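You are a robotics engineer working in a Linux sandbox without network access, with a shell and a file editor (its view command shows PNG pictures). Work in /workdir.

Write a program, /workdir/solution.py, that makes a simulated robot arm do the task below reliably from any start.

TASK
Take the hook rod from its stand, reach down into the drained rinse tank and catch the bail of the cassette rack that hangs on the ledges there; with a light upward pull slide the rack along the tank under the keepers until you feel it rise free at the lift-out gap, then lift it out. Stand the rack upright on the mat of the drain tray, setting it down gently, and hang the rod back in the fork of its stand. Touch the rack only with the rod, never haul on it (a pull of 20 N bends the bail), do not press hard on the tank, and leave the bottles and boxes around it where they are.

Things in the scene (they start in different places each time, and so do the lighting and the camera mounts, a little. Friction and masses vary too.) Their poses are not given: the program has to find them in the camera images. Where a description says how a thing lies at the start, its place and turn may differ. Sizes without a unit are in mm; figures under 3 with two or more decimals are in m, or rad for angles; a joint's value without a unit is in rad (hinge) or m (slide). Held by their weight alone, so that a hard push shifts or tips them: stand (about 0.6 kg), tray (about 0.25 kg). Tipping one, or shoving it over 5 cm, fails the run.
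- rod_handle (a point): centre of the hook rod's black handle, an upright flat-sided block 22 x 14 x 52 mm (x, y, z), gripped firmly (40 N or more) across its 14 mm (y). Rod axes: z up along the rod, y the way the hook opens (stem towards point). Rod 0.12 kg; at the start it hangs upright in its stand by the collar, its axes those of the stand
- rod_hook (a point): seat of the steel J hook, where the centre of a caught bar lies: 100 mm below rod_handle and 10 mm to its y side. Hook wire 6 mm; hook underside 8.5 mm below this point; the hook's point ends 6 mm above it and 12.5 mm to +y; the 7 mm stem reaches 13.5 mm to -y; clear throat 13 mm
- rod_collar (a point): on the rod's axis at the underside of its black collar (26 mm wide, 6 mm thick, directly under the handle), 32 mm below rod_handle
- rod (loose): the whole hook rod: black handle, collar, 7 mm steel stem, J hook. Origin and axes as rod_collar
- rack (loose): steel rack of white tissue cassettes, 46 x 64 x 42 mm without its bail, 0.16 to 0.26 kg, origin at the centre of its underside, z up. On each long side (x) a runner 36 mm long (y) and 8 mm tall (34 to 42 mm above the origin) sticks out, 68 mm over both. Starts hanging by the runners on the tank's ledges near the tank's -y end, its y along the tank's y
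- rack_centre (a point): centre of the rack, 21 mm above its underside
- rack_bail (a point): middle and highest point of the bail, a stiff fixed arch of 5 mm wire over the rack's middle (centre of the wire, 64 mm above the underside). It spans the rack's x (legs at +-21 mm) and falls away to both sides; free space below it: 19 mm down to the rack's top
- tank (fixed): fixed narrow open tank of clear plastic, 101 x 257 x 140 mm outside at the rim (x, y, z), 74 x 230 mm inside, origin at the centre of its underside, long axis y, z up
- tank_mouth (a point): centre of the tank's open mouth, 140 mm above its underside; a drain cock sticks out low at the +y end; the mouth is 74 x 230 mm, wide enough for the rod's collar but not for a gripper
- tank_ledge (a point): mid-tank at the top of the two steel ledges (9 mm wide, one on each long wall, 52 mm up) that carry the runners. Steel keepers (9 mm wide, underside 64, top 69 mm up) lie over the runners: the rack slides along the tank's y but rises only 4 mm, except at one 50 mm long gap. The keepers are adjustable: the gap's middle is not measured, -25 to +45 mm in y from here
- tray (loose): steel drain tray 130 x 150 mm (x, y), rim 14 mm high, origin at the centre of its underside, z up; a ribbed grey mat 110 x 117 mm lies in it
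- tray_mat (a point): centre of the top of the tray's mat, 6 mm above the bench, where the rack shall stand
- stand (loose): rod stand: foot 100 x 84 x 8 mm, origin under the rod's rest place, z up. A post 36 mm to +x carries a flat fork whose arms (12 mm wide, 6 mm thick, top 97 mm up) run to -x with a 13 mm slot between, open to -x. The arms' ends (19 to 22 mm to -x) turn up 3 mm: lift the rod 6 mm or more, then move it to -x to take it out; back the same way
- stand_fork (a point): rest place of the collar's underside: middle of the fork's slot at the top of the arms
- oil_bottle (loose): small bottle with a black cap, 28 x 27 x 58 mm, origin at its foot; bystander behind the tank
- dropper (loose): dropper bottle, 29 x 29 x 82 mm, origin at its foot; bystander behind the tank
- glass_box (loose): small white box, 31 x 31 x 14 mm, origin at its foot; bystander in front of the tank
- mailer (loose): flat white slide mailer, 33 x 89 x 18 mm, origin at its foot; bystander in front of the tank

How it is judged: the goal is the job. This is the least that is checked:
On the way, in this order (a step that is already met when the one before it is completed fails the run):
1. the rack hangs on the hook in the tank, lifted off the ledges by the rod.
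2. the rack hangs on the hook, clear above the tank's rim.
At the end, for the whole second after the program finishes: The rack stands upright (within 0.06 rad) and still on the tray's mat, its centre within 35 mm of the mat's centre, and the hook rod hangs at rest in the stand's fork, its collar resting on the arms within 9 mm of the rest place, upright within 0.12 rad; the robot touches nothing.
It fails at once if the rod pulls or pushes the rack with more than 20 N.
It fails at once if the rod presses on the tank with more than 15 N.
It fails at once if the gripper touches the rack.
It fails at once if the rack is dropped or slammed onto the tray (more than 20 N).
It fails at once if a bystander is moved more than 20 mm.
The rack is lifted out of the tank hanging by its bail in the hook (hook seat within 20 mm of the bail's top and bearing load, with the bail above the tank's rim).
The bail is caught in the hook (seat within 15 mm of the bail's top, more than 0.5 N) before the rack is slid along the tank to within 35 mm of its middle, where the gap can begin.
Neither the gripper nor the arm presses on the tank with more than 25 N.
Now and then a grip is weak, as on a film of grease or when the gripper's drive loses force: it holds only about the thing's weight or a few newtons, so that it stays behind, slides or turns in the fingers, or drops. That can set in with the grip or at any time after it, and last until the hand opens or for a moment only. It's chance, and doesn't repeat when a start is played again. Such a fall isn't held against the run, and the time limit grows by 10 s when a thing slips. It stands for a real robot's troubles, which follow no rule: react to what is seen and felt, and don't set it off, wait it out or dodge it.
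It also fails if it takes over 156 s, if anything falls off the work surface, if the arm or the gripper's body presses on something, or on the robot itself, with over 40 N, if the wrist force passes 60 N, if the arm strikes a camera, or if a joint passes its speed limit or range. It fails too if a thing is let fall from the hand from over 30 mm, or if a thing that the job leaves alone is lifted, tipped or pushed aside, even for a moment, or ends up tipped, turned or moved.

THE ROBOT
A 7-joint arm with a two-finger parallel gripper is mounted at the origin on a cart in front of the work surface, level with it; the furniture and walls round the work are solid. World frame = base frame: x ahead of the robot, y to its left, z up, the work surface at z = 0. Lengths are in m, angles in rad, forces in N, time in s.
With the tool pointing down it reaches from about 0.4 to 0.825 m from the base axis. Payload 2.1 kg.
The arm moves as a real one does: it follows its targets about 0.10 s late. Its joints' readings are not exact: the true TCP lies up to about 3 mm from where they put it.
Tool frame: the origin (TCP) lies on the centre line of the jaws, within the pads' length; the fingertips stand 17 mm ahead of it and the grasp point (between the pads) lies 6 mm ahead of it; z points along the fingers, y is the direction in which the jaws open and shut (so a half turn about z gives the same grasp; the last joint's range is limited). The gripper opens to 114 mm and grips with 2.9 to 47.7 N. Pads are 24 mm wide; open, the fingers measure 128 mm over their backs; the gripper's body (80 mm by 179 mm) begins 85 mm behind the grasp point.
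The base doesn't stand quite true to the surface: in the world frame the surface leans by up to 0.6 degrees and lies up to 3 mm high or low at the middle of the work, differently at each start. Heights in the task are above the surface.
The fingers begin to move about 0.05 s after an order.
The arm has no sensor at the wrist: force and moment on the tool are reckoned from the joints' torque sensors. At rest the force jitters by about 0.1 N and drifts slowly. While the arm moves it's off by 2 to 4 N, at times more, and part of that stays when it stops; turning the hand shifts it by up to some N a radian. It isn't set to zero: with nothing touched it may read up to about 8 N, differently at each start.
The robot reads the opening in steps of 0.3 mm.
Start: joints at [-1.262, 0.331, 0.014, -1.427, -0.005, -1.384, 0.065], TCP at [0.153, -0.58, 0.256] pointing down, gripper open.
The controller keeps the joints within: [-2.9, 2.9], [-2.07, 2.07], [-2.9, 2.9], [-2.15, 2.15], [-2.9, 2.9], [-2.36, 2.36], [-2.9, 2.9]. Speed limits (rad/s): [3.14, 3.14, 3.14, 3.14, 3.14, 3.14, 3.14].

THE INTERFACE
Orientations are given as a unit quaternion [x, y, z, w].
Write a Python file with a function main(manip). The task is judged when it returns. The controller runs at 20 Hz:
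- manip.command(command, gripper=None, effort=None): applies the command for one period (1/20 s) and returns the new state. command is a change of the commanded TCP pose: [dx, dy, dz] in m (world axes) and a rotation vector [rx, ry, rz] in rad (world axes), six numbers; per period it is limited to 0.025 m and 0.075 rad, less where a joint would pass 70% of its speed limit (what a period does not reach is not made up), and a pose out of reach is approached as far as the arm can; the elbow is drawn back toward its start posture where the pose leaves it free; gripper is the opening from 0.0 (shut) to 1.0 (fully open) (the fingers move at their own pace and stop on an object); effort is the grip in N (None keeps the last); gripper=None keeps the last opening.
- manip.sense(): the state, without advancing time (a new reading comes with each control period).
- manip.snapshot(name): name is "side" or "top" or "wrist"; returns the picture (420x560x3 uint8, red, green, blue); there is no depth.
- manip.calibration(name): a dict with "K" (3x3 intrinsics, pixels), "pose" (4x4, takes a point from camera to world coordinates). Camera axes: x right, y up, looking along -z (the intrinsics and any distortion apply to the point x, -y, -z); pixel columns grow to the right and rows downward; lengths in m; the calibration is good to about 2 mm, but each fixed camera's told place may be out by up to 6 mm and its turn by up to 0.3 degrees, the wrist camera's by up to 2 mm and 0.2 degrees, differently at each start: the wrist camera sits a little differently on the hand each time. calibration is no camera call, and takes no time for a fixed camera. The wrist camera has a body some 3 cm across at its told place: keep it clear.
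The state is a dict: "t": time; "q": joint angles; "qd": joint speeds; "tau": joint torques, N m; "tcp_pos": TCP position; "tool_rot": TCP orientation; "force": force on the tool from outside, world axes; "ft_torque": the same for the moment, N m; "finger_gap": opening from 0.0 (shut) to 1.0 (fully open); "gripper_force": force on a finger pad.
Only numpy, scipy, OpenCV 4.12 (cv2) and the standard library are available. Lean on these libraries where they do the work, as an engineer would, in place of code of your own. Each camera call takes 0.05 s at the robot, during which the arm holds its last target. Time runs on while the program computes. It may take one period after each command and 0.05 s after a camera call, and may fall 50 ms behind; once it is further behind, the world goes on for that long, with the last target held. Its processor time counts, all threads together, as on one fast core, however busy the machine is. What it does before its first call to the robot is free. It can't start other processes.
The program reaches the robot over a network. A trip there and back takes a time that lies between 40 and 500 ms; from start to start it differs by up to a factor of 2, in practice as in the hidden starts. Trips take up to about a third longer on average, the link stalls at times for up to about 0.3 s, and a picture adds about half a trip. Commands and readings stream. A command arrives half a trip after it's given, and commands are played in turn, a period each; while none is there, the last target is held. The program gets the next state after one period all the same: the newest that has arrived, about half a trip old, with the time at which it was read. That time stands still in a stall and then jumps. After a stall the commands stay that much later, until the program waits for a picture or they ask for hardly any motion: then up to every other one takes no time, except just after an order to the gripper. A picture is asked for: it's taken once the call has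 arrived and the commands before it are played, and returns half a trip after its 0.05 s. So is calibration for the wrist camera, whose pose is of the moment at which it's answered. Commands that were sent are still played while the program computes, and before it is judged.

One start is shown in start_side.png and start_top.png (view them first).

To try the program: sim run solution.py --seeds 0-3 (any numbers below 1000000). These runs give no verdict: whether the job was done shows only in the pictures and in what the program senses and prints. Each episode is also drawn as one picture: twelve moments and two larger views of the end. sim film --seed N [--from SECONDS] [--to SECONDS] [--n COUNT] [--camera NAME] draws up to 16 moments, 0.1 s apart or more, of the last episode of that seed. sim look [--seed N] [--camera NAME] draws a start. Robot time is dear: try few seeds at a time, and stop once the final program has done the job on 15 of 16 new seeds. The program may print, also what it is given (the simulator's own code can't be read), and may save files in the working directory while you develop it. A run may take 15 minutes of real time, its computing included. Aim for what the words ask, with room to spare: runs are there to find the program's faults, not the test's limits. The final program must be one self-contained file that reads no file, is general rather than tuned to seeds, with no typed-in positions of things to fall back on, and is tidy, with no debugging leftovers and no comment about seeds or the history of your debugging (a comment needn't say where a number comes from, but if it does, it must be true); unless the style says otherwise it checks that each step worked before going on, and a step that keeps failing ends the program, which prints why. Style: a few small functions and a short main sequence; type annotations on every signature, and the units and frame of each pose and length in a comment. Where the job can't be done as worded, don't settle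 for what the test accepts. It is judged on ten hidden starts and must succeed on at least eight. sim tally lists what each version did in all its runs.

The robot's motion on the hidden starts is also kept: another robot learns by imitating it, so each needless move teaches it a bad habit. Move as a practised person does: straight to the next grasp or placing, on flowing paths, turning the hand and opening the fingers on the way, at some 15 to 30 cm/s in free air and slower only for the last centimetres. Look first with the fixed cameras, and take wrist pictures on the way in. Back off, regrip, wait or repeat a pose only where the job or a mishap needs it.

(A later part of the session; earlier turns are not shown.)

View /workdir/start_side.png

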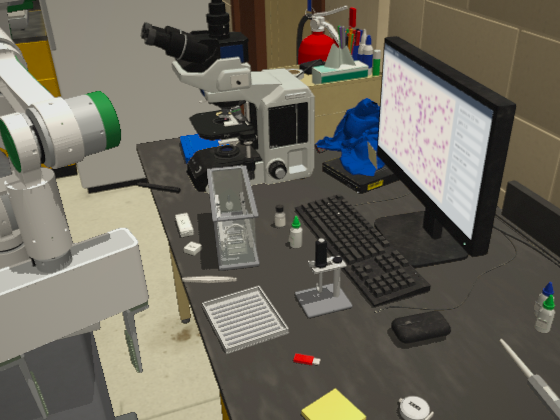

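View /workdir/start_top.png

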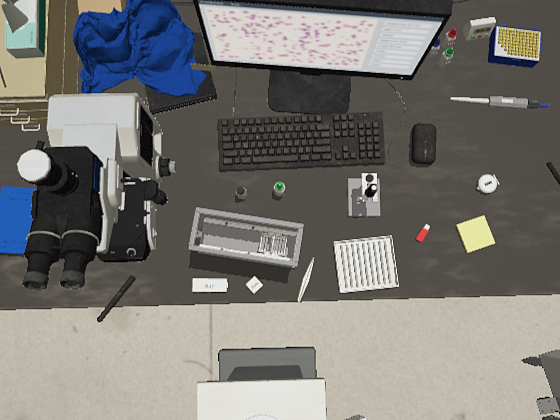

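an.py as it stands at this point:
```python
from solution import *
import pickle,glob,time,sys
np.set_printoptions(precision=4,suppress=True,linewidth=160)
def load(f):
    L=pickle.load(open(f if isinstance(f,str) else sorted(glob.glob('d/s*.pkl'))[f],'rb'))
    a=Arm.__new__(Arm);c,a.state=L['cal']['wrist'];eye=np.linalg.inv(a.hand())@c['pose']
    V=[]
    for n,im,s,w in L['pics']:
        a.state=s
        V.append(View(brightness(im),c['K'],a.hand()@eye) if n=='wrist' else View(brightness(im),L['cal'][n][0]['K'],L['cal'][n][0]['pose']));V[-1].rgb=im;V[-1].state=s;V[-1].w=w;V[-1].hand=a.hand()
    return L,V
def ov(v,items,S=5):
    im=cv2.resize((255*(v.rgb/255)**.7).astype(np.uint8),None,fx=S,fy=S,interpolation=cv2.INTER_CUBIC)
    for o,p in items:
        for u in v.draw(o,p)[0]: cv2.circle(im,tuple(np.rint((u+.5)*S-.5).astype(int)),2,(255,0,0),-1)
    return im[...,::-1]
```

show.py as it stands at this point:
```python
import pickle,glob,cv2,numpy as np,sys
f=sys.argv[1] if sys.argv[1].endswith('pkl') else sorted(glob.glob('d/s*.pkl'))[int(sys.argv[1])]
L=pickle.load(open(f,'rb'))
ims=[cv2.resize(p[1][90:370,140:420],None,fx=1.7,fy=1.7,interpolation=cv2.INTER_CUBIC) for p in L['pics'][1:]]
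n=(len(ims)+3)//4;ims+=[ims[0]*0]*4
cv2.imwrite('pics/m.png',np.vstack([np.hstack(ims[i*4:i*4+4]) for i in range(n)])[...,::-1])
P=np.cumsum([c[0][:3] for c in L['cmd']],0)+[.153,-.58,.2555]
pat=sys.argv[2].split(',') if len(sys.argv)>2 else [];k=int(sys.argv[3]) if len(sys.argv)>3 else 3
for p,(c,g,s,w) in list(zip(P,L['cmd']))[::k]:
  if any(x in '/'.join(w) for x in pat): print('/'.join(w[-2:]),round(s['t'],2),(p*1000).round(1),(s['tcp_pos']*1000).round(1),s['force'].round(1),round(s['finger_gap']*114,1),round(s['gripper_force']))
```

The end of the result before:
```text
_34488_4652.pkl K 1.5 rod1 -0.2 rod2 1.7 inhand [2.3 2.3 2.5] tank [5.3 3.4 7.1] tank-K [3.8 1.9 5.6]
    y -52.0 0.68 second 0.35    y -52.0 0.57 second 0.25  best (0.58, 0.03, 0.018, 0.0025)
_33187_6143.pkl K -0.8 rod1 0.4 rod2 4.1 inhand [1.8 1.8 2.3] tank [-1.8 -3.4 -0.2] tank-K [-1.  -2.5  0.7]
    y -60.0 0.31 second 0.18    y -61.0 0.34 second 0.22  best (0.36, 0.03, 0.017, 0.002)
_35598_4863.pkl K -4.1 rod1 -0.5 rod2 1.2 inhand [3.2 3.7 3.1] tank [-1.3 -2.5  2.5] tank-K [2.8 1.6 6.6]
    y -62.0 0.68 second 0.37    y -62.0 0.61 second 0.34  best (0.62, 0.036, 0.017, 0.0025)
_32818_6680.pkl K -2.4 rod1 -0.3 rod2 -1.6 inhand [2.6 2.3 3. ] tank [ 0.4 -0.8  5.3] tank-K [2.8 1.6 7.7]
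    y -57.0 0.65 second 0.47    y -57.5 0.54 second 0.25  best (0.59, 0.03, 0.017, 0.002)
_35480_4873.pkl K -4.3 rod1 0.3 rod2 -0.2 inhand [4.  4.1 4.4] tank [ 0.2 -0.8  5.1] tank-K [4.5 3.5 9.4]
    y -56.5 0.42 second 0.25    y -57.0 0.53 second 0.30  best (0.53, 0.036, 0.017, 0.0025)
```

```bash
cd /workdir; cat > t8.py <<'E'
from an import *
ims=[]
for f in sorted(glob.glob('d/s*.pkl'))[3:]:
    L,V=load(f)
    t0=search_bench(V[0],TANK,'',[])
    vt=[i for i,v in enumerate(V) if 'carry_to_tank' in v.w];it=vt[-1] if vt else 4
    v=V[it];t=locate(v,TANK,t0,'')
    o=[]
    for a,b in ((.074,.23),(.076,.232),(.077,.234)):
        M=np.vstack([rectangle(0.101, 0.257, RIM, 0.012),rectangle(a,b, RIM, 0.012, side=-1)])
        o.append((coords(locate(v,M,t0,''))[:3]*1e3).round(1));o.append(round(search_near(v,M,locate(v,M,t0,''))[1],2))
    print(*o,v.state['qd'].round(3))
    ims.append(ov(v,[(TANK,t)],4)[540:1060,130:1530])
cv2.imwrite('pics/m2.png',np.vstack(ims[1:]))
E
python3 t8.py
```

View /workdir/pics/m2.png

```text
[437.3  61.6   5.2] 0.49 [436.8  62.    3.3] 0.47 [436.3  62.5   1.7] 0.46 [ 0.001  0.001 -0.002  0.002  0.     0.    -0.   ]
[517.6  66.2  -1.9] 0.47 [516.9  66.8  -3.6] 0.45 [516.   67.7  -5.9] 0.43 [ 0.002  0.001 -0.001  0.002  0.001  0.001 -0.   ]
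[584.9   5.   -1.3] 0.55 [585.    5.4  -2.1] 0.57 [584.6   5.9  -3.3] 0.57 [ 0.008  0.003 -0.004  0.001  0.003 -0.002 -0.001]
[507.4  80.    0.4] 0.53 [507.1  80.1  -0.4] 0.56 [506.9  80.   -1. ] 0.56 [ 0.003  0.    -0.001 -0.     0.002  0.    -0.001]
[468.9  48.5   0.2] 0.57 [468.5  48.9  -0.5] 0.54 [468.4  49.3  -1.2] 0.51 [-0.     0.008 -0.012  0.    -0.001  0.002 -0.006]
```

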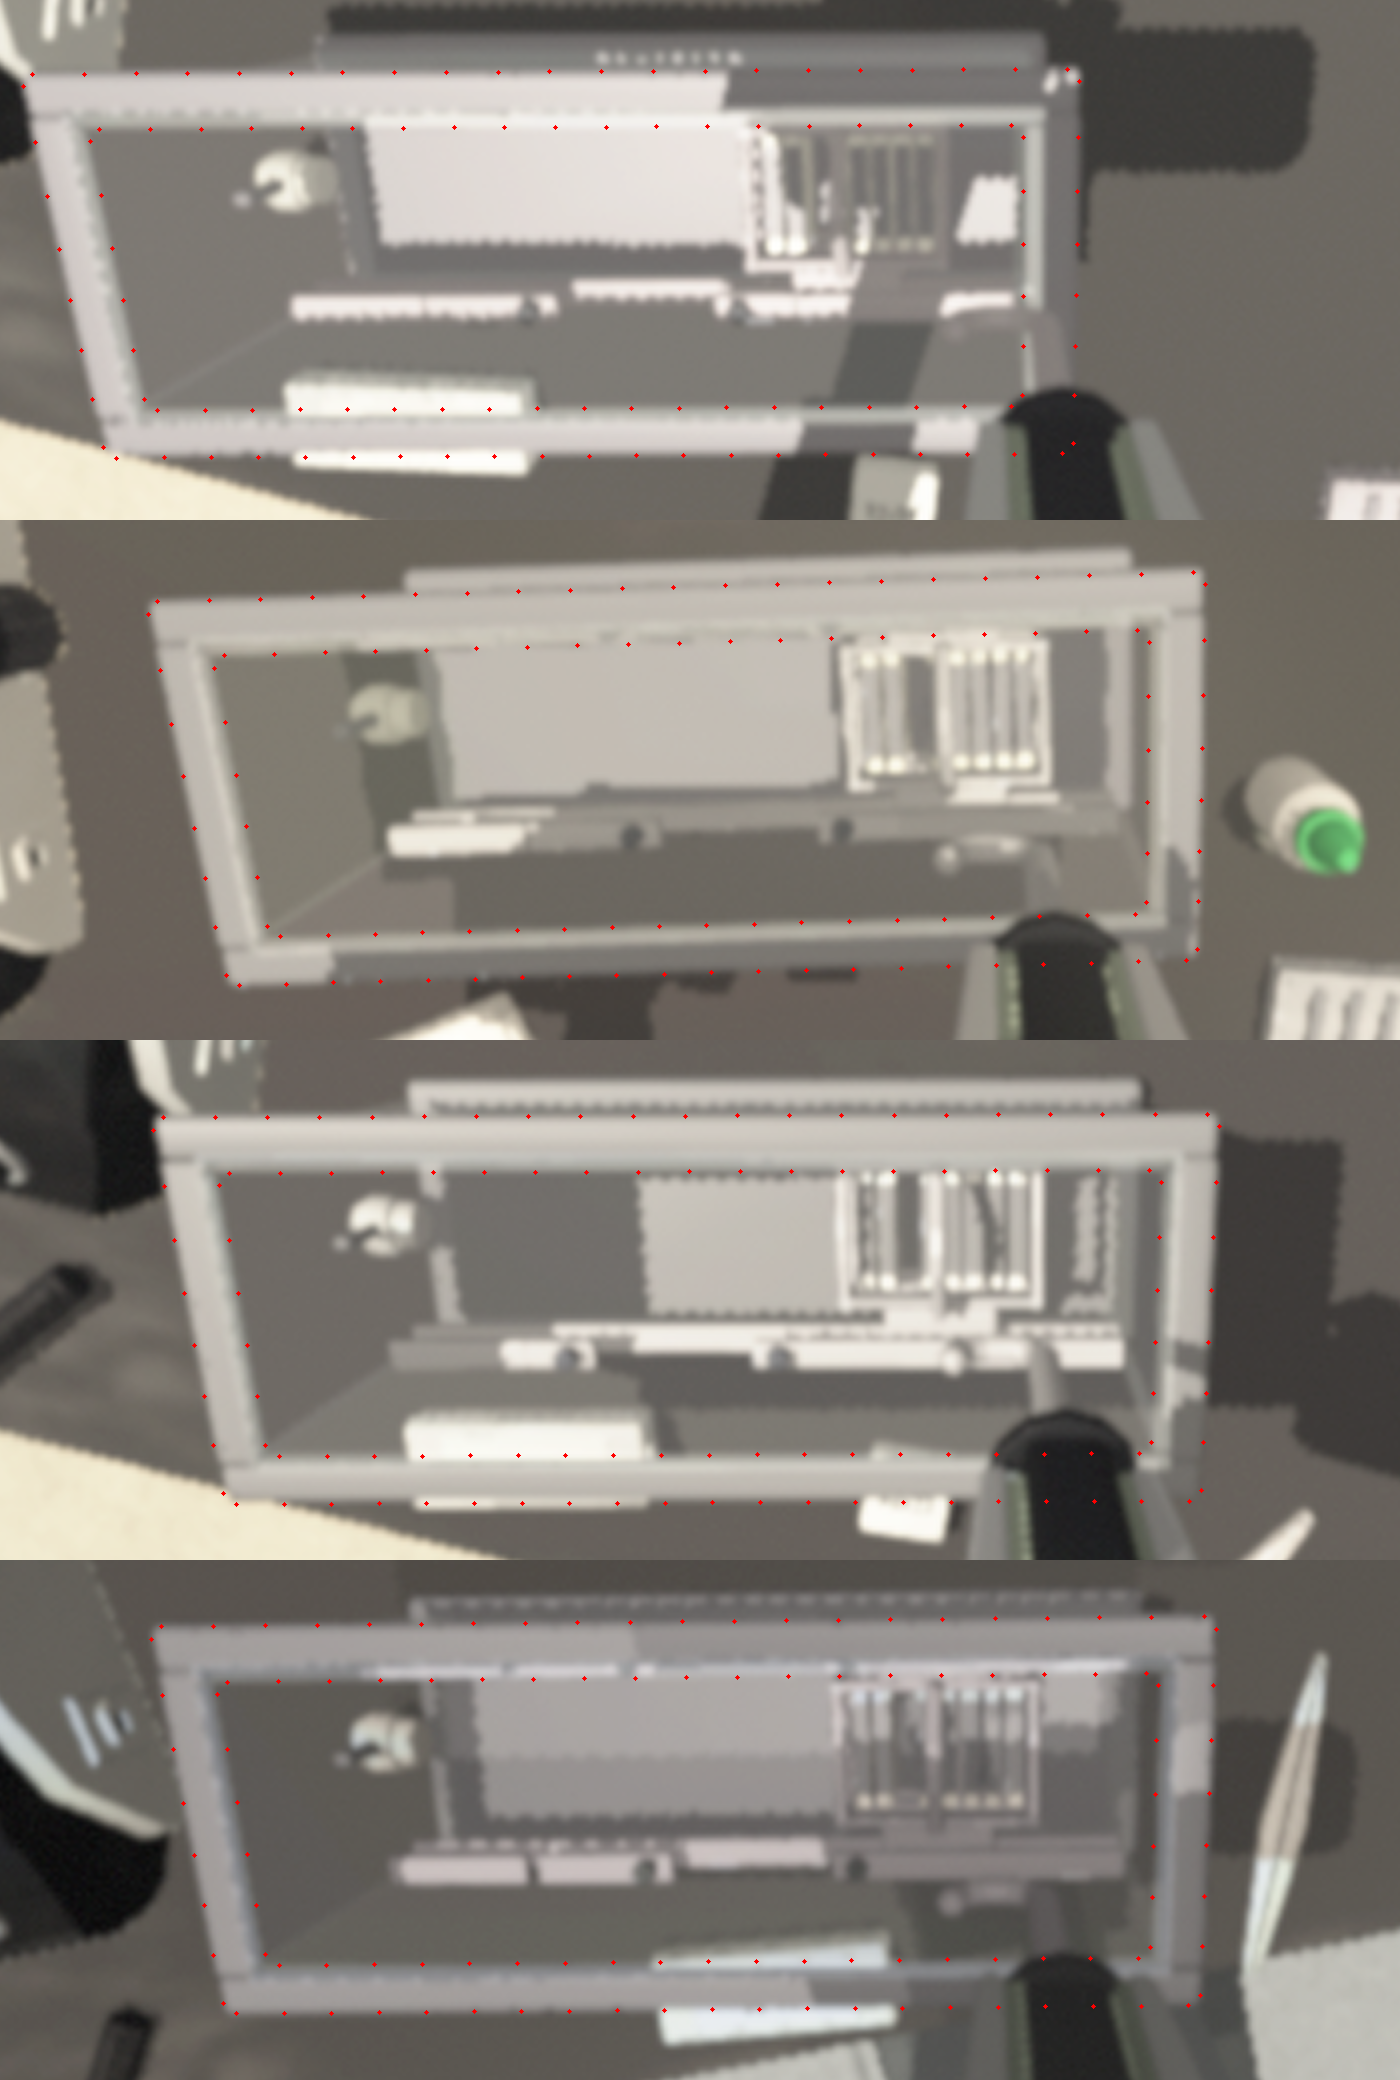

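```bash
cd /workdir; python3 show.py d/s1799215113.61_32818_6680.pkl free,unhook,hang,take,catch 4 | awk '$2>11.5 && $2<29'
```

View /workdir/pics/m.png

```text
catch_bail/move 12.3 [538.8   1.5 269.4] [540.4   1.8 280.2] [-0.   2.  -3.5] 13.8 27
catch_bail/move 12.5 [533.4  -0.7 231.8] [540.4   2.  280.2] [ 0.1  1.4 -3.7] 14.1 27
catch_bail/move 12.7 [532.3  -1.2 205.1] [540.4   2.  280.2] [-0.1  1.2 -3.4] 14.1 27
catch_bail/move 12.88 [532.3  -1.2 185.2] [541.5   1.5 271.7] [ 0.7  3.3 -3.3] 14.1 27
catch_bail/move 13.11 [532.3  -1.2 176.8] [533.1  -1.  233. ] [-1.4  0.9 -2.5] 14.1 27
catch_bail/move 13.3 [ 5.320e+02 -1.000e-01  1.698e+02] [532.4  -1.4 206.6] [-1.3  2.3 -2.5] 14.1 27
catch_bail/move 13.51 [530.5   4.8 167.2] [532.8  -1.2 185.6] [-2.7  2.4 -2.7] 14.1 27
catch_bail/move 13.71 [528.8  10.5 167.1] [532.8  -1.3 176.9] [-0.8  1.7 -4.1] 14.1 27
catch_bail/move 13.9 [527.1  15.9 167.4] [ 5.321e+02 -4.000e-01  1.702e+02] [ 0.1  1.7 -3.2] 14.1 27
catch_bail/move 14.1 [526.8  17.  172.2] [530.6   4.4 167.3] [-0.4  1.2 -4. ] 14.1 27
catch_bail/move 14.28 [526.8  17.  177.7] [529.    9.7 166.1] [-0.7  0.6 -5.5] 14.1 27
catch_bail/hold 14.46 [526.8  17.  178.6] [527.3  14.7 165.8] [-0.5  1.2 -5. ] 14.1 27
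catch_bail/hold 14.69 [526.8  17.  178.6] [524.2  16.6 169.5] [ 0.   1.5 -6. ] 14.1 27
catch_bail/hold 14.87 [526.8  17.  178.6] [526.2  16.6 175.9] [-1.5  1.7 -4.7] 14.1 27
catch_bail/hold 15.1 [526.8  17.  178.6] [526.6  16.8 178.6] [-2.6  3.5 -5.4] 14.1 27
free_rack/move 15.28 [526.8  17.  175.6] [526.4  16.8 179. ] [-2.5  2.8 -6.9] 14.1 27
unhook/move 16.32 [526.8  17.  176. ] [527.4  16.9 176.2] [-0.9  3.  -2.6] 14.1 27
unhook/move 16.53 [526.8  16.8 188.3] [527.   16.8 175.8] [-0.2  2.9 -2.9] 14.1 27
unhook/move 16.73 [526.9  16.8 185.9] [526.8  16.9 175.7] [-0.3  2.8 -3. ] 14.1 27
unhook/move 16.93 [526.9  16.8 179.9] [526.7  16.8 175.7] [-0.7  2.4 -2.8] 14.1 27
unhook/move 17.12 [526.9  16.8 173.9] [523.9  16.4 182.5] [-2.2  2.3 -8.2] 13.8 46
unhook/move 17.31 [527.   16.4 168.2] [525.3  16.6 185.8] [ -1.7   2.2 -11.5] 13.8 46
unhook/move 17.52 [528.4  11.8 167.1] [526.9  16.6 185.6] [-2.2  2.7 -7.2] 13.8 46
unhook/move 17.73 [530.1   6.1 167.1] [528.2  16.5 179.7] [-2.1  1.7 -3. ] 13.8 46
unhook/move 17.92 [531.7   0.7 168.7] [528.9  16.8 172.4] [-1.   1.6 -3.5] 13.8 46
unhook/move 18.11 [532.9  -3.1 173.7] [528.   15.1 167.6] [-1.2  2.8 -1.8] 13.8 46
unhook/move 18.32 [533.   -3.3 185.6] [527.6   9.5 165.4] [-1.6  4.7 -2.9] 13.8 46
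unhook/move 18.53 [533.   -3.3 209. ] [530.4   3.1 167. ] [-2.1  3.3 -5.4] 13.8 46
unhook/move 18.74 [533.   -3.3 239. ] [532.3  -2.3 170.7] [-1.7  4.  -5.3] 13.8 46
unhook/move 18.92 [533.   -3.3 268.6] [532.6  -3.9 177. ] [-2.3  3.8 -5.7] 13.8 46
unhook/move 19.13 [533.   -3.3 279.6] [532.7  -4.  195.9] [-0.7  2.1 -6.8] 13.8 46
hang_rod/move 19.32 [529.4  -9.6 279.6] [533.1  -3.8 223.2] [-0.5  2.4 -5.2] 13.8 46
hang_rod/move 19.54 [511.3 -41.5 279.6] [531.8  -4.  249.4] [-3.   2.7 -7.1] 13.8 46
hang_rod/move 19.74 [486.7 -84.9 279.6] [533.2  -3.9 275.6] [-0.1  1.8 -5.5] 13.8 46
hang_rod/move 19.93 [ 462.1 -128.4  279.6] [532.8  -3.8 279.5] [-0.3  2.6 -6.4] 13.8 46
hang_rod/move 20.14 [ 437.4 -171.9  279.6] [525.9 -16.8 281. ] [-0.5  3.6 -3.8] 13.8 46
hang_rod/move 20.32 [ 412.7 -215.3  279.6] [505.1 -53.8 280.4] [ 0.3  2.4 -4.5] 13.8 46
hang_rod/move 20.53 [ 390.2 -255.1  276.1] [479.  -99.5 280.1] [ 1.4  2.  -6.2] 13.8 46
hang_rod/move 20.69 [ 381.  -271.3  251.1] [ 459.4 -133.6  279.9] [ 0.2  2.1 -5.9] 13.8 46
hang_rod/move 20.92 [ 380.6 -272.   211.7] [ 431.7 -182.3  279.8] [ 0.5  4.7 -3.3] 13.8 46
hang_rod/move 21.13 [ 380.6 -272.   178.4] [ 404.7 -229.   280. ] [-0.8  2.7 -4.2] 13.8 46
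hang_rod/move 21.33 [ 380.6 -272.   168.7] [ 382.3 -267.5  272.7] [-1.9  1.  -2.7] 13.8 46
look/hold 21.52 [ 380.6 -272.   168.6] [ 380.  -272.5  241.7] [-1.5  1.7 -2.1] 13.8 46
hang_rod/move 22.7 [ 384.4 -272.7  161.8] [ 380.6 -272.2  168.3] [ 0.   0.8 -3. ] 13.8 46
hang_rod/move 22.88 [ 394.  -274.4  144.7] [ 380.6 -272.2  168.3] [ 0.1  0.8 -3.1] 13.8 46
hang_rod/move 23.1 [ 404.5 -276.4  133.6] [ 380.7 -272.2  168.1] [-0.7  0.9 -2.7] 13.8 46
hang_rod/move 23.3 [ 416.3 -278.5  132.6] [ 384.5 -272.7  160.3] [-2.3  2.4 -2.6] 13.8 46
hang_rod/move 23.49 [ 428.1 -280.6  131.9] [ 395.4 -275.1  143.8] [-1.8  0.1 -2.6] 13.8 46
hang_rod/move 23.69 [ 434.6 -281.8  128.9] [ 402.1 -274.9  131.8] [-2.1  1.2 -3.1] 13.8 46
hang_rod/move 23.89 [ 434.7 -281.8  124. ] [ 416.6 -279.1  132.1] [-0.8  1.8 -2.6] 13.8 46
hang_rod/hold 24.09 [ 434.7 -281.8  123.6] [ 428.1 -280.7  131.7] [-1.6  1.6 -2.5] 13.8 46
hang_rod/hold 24.3 [ 434.7 -281.8  123.6] [ 434.5 -281.8  128.7] [-1.5  0.8 -3.3] 13.8 46
hang_rod/hold 24.5 [ 434.7 -281.8  123.6] [ 436.7 -283.1  126.2] [-0.6  1.6 -1.1] 13.8 46
take_rod/hold 24.68 [ 434.7 -281.8  123.6] [ 436.7 -283.2  126. ] [-0.2  1.4  6. ] 13.8 46
look/hold 24.9 [ 434.7 -281.8  123.6] [ 433.5 -281.4  123.4] [ 1.4 -0.  -1.8] 27.6 0
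take_rod/hold 25.89 [ 434.7 -281.8  123.6] [ 434.5 -281.9  123.4] [-0.5  1.2 -4.7] 14.1 16
take_rod/hold 26.1 [ 434.7 -281.8  123.6] [ 434.5 -281.9  123.4] [-0.3  1.  -4.7] 14.1 16
take_rod/hold 26.27 [ 434.7 -281.8  123.6] [ 434.5 -281.9  123.4] [-0.4  1.  -4.7] 14.1 16
look/hold 26.48 [ 434.7 -281.8  123.6] [ 434.7 -282.2  123.8] [-0.7  0.9 -3.7] 33.0 0
take_rod/move 27.52 [ 434.7 -281.8  124.8] [ 434.8 -282.1  123.7] [-1.4 -1.  -2.3] 13.8 46
take_rod/move 27.73 [ 434.7 -281.8  132.3] [ 434.8 -282.1  123.7] [-1.5 -0.8 -1.9] 13.8 46
look/hold 27.93 [ 434.7 -281.8  133.6] [ 434.8 -282.1  123.7] [-1.3 -0.8 -1.9] 13.8 46
```

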